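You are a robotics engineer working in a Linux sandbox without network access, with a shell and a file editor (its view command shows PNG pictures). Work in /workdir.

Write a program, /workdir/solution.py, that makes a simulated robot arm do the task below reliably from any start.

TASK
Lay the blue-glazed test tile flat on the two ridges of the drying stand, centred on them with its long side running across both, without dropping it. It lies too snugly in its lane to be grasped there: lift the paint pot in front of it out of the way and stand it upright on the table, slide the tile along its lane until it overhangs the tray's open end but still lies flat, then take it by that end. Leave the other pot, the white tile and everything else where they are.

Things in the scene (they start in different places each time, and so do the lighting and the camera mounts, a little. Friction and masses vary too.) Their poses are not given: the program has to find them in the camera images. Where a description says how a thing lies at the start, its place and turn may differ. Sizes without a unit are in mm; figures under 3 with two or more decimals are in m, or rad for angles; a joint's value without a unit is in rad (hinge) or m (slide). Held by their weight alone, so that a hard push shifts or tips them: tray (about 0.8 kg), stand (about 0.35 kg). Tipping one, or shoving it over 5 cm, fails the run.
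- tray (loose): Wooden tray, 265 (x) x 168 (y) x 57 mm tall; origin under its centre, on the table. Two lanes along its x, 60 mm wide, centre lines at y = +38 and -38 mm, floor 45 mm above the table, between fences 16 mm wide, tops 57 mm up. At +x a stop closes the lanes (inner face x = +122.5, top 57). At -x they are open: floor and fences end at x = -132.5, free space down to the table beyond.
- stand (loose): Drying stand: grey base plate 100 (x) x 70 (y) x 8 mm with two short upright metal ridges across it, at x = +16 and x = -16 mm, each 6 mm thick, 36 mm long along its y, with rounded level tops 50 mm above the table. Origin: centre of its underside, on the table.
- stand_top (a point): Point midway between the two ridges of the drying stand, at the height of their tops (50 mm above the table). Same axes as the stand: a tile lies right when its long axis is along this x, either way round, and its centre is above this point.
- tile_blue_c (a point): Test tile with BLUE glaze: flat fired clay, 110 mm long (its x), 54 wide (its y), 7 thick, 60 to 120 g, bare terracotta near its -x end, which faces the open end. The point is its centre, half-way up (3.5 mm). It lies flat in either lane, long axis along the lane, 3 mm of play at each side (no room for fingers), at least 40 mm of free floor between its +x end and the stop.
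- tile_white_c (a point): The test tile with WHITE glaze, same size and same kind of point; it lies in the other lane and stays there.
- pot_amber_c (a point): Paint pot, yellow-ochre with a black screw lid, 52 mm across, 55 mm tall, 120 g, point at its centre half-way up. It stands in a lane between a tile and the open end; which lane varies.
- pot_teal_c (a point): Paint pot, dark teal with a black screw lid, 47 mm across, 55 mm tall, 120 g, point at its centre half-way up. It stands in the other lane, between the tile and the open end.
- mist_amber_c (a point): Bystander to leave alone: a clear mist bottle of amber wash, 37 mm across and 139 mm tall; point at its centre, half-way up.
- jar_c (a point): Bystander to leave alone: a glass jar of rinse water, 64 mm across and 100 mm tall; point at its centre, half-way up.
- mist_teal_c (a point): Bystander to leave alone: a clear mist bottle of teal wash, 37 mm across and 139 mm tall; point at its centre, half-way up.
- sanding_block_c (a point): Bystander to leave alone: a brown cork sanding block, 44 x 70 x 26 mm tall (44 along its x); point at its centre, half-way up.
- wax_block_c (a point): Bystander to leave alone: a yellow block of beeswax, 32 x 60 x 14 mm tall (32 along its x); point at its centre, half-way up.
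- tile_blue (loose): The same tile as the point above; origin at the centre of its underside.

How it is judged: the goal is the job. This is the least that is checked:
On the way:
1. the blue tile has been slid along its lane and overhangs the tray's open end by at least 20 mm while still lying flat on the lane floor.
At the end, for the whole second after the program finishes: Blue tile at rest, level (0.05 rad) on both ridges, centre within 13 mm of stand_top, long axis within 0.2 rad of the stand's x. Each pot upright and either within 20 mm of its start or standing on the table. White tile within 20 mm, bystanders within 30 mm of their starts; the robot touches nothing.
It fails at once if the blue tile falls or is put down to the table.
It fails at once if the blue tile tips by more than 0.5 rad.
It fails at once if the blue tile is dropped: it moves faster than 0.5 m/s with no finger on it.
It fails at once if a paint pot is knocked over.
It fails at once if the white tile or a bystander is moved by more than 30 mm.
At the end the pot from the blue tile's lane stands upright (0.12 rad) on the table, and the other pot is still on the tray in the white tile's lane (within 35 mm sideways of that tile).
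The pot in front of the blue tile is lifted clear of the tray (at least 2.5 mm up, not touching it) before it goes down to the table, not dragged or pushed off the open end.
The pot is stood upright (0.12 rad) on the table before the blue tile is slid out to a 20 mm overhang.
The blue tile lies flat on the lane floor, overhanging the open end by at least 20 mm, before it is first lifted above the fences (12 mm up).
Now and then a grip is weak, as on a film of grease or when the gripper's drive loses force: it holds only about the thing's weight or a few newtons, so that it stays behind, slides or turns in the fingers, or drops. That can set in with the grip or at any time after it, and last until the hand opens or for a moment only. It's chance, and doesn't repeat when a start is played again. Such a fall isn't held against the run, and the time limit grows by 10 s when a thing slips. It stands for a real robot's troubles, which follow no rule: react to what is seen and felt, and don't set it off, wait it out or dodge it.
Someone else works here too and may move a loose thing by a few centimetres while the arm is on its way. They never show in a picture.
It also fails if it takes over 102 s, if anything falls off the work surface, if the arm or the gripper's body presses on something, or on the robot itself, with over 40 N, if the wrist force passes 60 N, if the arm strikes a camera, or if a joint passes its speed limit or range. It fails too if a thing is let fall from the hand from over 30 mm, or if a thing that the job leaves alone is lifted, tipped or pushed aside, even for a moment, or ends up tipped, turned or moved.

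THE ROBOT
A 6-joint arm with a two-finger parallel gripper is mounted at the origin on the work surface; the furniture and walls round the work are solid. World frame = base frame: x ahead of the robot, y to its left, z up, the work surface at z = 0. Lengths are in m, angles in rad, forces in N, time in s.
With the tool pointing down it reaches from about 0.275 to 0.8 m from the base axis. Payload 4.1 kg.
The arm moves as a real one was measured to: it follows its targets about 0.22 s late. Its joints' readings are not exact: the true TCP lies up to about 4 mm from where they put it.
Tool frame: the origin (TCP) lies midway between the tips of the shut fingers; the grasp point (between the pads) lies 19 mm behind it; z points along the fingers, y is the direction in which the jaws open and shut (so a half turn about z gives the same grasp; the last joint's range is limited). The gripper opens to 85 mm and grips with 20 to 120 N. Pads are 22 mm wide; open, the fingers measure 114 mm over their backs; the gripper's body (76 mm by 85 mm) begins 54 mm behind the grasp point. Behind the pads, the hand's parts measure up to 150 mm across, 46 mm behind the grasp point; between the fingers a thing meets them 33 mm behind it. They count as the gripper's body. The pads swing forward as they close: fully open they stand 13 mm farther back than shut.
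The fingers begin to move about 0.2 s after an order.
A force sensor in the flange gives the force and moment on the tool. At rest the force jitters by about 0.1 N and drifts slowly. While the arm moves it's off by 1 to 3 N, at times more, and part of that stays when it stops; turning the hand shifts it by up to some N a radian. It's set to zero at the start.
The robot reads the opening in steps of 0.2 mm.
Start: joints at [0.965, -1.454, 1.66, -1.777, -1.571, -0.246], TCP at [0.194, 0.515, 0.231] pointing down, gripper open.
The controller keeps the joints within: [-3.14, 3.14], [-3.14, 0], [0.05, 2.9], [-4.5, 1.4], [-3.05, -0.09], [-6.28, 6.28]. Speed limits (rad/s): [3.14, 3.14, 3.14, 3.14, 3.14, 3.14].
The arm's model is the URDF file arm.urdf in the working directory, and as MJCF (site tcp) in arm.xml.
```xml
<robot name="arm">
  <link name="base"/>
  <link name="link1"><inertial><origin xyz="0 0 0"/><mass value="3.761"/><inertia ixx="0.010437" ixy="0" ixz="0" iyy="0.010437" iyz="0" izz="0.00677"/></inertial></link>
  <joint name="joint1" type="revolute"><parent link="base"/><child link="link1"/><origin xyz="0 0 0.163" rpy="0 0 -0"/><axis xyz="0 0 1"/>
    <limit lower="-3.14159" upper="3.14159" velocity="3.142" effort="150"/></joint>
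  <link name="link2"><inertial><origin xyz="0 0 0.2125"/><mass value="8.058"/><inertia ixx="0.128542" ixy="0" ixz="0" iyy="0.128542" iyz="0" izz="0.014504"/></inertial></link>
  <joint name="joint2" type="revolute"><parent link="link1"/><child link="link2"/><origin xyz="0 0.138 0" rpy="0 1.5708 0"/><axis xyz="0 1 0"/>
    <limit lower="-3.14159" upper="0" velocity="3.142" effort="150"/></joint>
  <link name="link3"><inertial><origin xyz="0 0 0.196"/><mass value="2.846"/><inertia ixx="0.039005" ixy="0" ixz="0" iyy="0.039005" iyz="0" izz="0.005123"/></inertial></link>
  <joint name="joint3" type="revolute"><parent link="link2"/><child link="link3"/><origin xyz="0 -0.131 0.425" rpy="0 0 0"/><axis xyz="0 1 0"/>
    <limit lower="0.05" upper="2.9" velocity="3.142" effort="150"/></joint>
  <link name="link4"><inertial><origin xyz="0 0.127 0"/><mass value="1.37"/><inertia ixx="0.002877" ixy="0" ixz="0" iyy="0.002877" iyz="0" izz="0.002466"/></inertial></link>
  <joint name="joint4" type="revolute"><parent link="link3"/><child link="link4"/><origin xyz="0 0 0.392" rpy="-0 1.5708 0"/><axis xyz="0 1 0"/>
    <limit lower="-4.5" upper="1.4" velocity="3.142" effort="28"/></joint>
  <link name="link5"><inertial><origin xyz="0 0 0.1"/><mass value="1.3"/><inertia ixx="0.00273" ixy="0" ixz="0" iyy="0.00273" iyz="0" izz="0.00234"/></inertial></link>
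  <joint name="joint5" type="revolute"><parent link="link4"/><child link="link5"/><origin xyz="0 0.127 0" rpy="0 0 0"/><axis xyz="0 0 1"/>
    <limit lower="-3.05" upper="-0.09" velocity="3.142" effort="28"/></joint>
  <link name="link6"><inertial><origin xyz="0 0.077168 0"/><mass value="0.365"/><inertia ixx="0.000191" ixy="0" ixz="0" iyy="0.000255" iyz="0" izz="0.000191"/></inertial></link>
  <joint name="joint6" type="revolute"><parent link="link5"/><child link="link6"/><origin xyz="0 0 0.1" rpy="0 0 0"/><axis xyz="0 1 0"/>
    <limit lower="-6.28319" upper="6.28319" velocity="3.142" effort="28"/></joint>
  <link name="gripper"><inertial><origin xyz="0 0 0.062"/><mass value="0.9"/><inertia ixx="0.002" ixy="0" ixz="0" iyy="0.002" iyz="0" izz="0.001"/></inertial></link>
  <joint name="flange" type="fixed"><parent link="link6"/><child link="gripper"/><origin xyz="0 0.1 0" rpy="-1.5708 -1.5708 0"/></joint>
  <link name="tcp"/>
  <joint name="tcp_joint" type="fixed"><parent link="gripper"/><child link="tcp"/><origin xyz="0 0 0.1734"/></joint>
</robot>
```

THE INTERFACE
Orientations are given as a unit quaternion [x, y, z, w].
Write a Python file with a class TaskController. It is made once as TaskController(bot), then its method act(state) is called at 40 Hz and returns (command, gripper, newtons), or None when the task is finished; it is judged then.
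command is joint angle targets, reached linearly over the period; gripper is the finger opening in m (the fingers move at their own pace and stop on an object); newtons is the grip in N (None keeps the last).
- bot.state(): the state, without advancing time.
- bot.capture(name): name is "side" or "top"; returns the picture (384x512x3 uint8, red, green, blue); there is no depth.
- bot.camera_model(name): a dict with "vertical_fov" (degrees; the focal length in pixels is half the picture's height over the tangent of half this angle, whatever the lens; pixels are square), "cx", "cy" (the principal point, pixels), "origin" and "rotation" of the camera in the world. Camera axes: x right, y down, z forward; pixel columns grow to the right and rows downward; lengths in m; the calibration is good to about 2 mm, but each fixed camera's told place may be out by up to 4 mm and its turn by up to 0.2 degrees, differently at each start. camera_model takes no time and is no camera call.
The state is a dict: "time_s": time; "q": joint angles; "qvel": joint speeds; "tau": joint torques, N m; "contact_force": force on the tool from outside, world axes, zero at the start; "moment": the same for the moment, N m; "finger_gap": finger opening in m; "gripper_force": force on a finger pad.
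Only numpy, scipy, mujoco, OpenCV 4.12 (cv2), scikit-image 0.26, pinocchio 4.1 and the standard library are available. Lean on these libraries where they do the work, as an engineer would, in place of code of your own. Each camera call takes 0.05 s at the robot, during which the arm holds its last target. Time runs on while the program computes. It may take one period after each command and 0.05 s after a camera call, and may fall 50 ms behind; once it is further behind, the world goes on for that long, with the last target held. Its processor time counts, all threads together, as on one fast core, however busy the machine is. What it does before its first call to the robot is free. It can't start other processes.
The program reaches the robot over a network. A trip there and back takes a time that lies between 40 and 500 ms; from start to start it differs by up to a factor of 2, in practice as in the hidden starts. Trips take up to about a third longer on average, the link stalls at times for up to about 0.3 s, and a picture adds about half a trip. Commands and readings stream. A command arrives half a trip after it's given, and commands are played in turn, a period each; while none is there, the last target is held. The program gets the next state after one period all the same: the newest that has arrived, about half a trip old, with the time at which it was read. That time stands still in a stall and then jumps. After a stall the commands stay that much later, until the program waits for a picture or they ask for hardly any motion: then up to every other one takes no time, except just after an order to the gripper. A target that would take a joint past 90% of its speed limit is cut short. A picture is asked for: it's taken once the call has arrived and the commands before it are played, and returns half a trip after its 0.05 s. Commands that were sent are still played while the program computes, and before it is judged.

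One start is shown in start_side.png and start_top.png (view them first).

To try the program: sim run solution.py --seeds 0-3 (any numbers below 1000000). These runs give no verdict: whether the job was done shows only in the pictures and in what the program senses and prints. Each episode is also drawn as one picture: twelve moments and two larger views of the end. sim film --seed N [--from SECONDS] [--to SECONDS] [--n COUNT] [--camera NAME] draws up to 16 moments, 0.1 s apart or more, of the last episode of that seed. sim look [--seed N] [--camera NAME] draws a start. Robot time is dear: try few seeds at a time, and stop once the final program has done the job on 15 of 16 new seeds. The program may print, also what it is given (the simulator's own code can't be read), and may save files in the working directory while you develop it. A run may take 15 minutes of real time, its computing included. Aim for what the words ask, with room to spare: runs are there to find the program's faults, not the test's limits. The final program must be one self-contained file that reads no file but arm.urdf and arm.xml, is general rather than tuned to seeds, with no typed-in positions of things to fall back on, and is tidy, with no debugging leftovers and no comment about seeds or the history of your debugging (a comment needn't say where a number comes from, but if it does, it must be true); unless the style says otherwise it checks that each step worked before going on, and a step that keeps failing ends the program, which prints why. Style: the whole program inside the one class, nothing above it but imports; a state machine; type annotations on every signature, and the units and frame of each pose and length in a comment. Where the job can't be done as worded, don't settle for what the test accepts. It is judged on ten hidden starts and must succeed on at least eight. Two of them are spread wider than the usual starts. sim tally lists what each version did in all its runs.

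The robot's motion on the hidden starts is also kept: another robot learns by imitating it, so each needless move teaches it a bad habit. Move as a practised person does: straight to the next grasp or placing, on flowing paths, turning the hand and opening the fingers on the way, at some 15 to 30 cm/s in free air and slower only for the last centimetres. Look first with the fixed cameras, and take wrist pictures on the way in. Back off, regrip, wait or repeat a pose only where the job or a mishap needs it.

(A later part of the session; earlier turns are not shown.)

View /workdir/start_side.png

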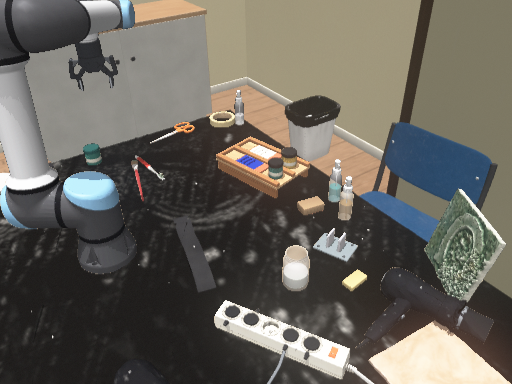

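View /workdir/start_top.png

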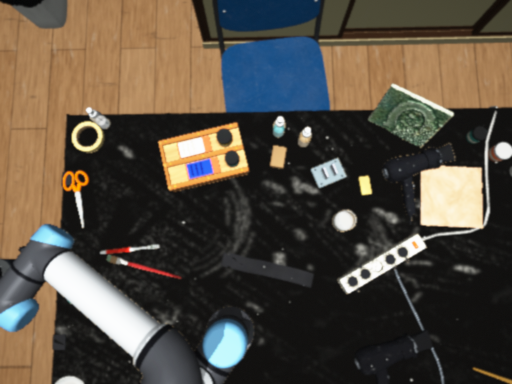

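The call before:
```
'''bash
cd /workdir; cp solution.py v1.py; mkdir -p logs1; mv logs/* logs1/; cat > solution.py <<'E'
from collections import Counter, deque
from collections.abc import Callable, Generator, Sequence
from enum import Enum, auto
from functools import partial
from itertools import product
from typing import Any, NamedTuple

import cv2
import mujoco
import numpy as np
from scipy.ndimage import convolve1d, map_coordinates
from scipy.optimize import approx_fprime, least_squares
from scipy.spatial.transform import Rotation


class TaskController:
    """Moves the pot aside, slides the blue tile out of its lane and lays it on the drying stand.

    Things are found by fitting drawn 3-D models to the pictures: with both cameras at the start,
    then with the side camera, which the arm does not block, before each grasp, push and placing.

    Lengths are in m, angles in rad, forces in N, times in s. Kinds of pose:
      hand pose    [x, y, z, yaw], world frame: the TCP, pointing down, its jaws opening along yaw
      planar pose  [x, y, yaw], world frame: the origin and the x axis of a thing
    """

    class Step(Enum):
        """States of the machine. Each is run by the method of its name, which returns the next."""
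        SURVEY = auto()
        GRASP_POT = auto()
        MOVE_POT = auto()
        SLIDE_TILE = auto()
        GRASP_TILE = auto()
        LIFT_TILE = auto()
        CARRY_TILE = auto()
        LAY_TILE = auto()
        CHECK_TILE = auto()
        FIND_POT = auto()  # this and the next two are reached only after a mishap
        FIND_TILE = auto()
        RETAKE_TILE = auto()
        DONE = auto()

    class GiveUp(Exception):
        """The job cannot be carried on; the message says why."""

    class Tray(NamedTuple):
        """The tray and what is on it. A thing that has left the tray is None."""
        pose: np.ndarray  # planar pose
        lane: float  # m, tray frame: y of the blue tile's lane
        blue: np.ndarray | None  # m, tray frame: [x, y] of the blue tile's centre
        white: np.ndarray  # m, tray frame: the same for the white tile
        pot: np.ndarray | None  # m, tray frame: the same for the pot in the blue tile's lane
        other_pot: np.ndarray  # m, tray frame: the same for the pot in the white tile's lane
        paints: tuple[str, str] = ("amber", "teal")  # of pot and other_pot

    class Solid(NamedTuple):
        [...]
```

```text
0 0.32s [ 439.9  248.3 1269.1] [ 13.1  38.7  19.2 -35.9 -86.3  37.6 -90.2 -42.5] teal [ 460.5 -162.7 1761.4] [-5.2 -2.9] [-4.9 -2.5] [ -90. -140.] 0.76 14
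1 0.30s [ 456.4  137.9 1838. ] [  8.7 -37.4  10.2  38.6 -83.1 -36.5 -92.2  39.1] amber [ 432.9 -436.3 1508.2] [ 1.1 -7.7] [ 0.1 -4.6] [ -80. -140.] 0.84 14
2 0.31s [ 422.9   63.6 1324.2] [ 10.3 -37.5   6.9  38.6 -89.5 -37.5 -83.8  38.1] amber [ 437.5 -360.3 1211.3] [-0.3  3.9] [-0.6  1.6] [ -90. -140.] 0.83 14
3 0.30s [ 588.8  135.  1606.5] [ 17.2  38.4  14.2 -37.2 -89.3  38.  -89.5 -41.5] amber [ 552.8 -399.  1310.7] [-0.8 -2.7] [-0.4  0.1] [-90. 140.] 0.82 14
4 0.30s [ 443.6  291.2 1316.5] [ 10.9 -38.3  18.7  36.  -84.8 -36.5 -83.2  37.6] amber [ 416.2 -349.2 1307.6] [ 0.2 -0.9] [ 0.4 -2.7] [ -80. -140.] 0.82 14
5 0.29s [ 485.4  280.  1437.6] [  4.9  38.4  11.5 -37.5 -90.4  39.4 -85.  -38.5] teal [ 389.9 -347.1 1210.3] [1.2 5.5] [ 0.1 -0. ] [-90. 140.] 0.77 14
6 0.30s [ 510.5  235.7 1502.1] [ 16.   39.    3.5 -37.7 -92.3  41.4 -87.8 -34.5] amber [ 540.9 -326.3 1432.8] [3.6 4.6] [1.6 2.4] [-90. 140.] 0.8 14
7 0.30s [ 562.2  126.9 1408.1] [ 17.   40.7   6.  -36.2 -82.5  42.6 -92.9 -34.8] teal [ 511.7 -237.9 1843.7] [-3.8 -1.7] [-3.4 -0.6] [-80. 140.] 0.74 14
8 0.29s [ 507.8  183.2 1743.8] [  7.7 -38.1   5.3  36.7 -83.3 -34.8 -90.1  37.7] teal [ 540.2 -309.1 1462.9] [-1.1 -6.3] [-0.2 -3.1] [ -80. -140.] 0.82 14
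9 0.34s [ 576.6  195.  1738.3] [  5.1 -37.8   4.8  38.  -88.1 -34.3 -88.   40.1] amber [ 546.8 -233.1 1914.5] [-7.2 -0.4] [-6.  -1.2] [-90. 140.] 0.5 20
10 0.29s [ 588.8   71.9 1359.4] [ 11.9  37.1  13.4 -39.9 -89.3  39.6 -89.3 -37.9] teal [ 547.9 -337.6 1846.3] [0.1 2.6] [-0.8  0.9] [-90. 140.] 0.81 14
11 0.30s [ 422.9  309.9 1286.4] [ 18.2  38.8  12.3 -37.  -88.7  38.7 -82.  -39.9] teal [ 366.4 -242.9 1274.4] [4.7 5.9] [4.5 2.9] [ -90. -140.] 0.72 14
12 0.27s [ 522.1  252.4 1376.7] [ 18.6  37.7   3.9 -39.2 -88.   39.6 -86.7 -35.1] amber [ 488.9 -337.9 1271.2] [-4.4 -1.8] [-2.6 -1.2] [-90. 140.] 0.83 14
13 0.28s [ 561.   264.6 1431.9] [  4.8 -37.1  19.   38.5 -90.1 -34.  -87.3  39.9] amber [ 480.7 -279.1 1192.9] [-3.2 -1.2] [-2.6 -0.8] [-90. 140.] 0.8 14
14 0.35s [ 531.    72.6 1788.1] [ 13.5 -37.2   7.7  38.5 -86.4 -33.  -92.   37.9] teal [ 479.5 -355.2 1754.4] [-2.3 -7.6] [-2.9 -4.5] [  40. -140.] 0.54 20
15 0.31s [ 468.4  165.9 1300.4] [ 13.2  38.1  12.7 -39.1 -88.   39.  -89.1 -37.7] teal [ 406.6 -298.3 1434.5] [-2.2 -4.8] [-2.4 -3.3] [-90. 140.] 0.76 14
```

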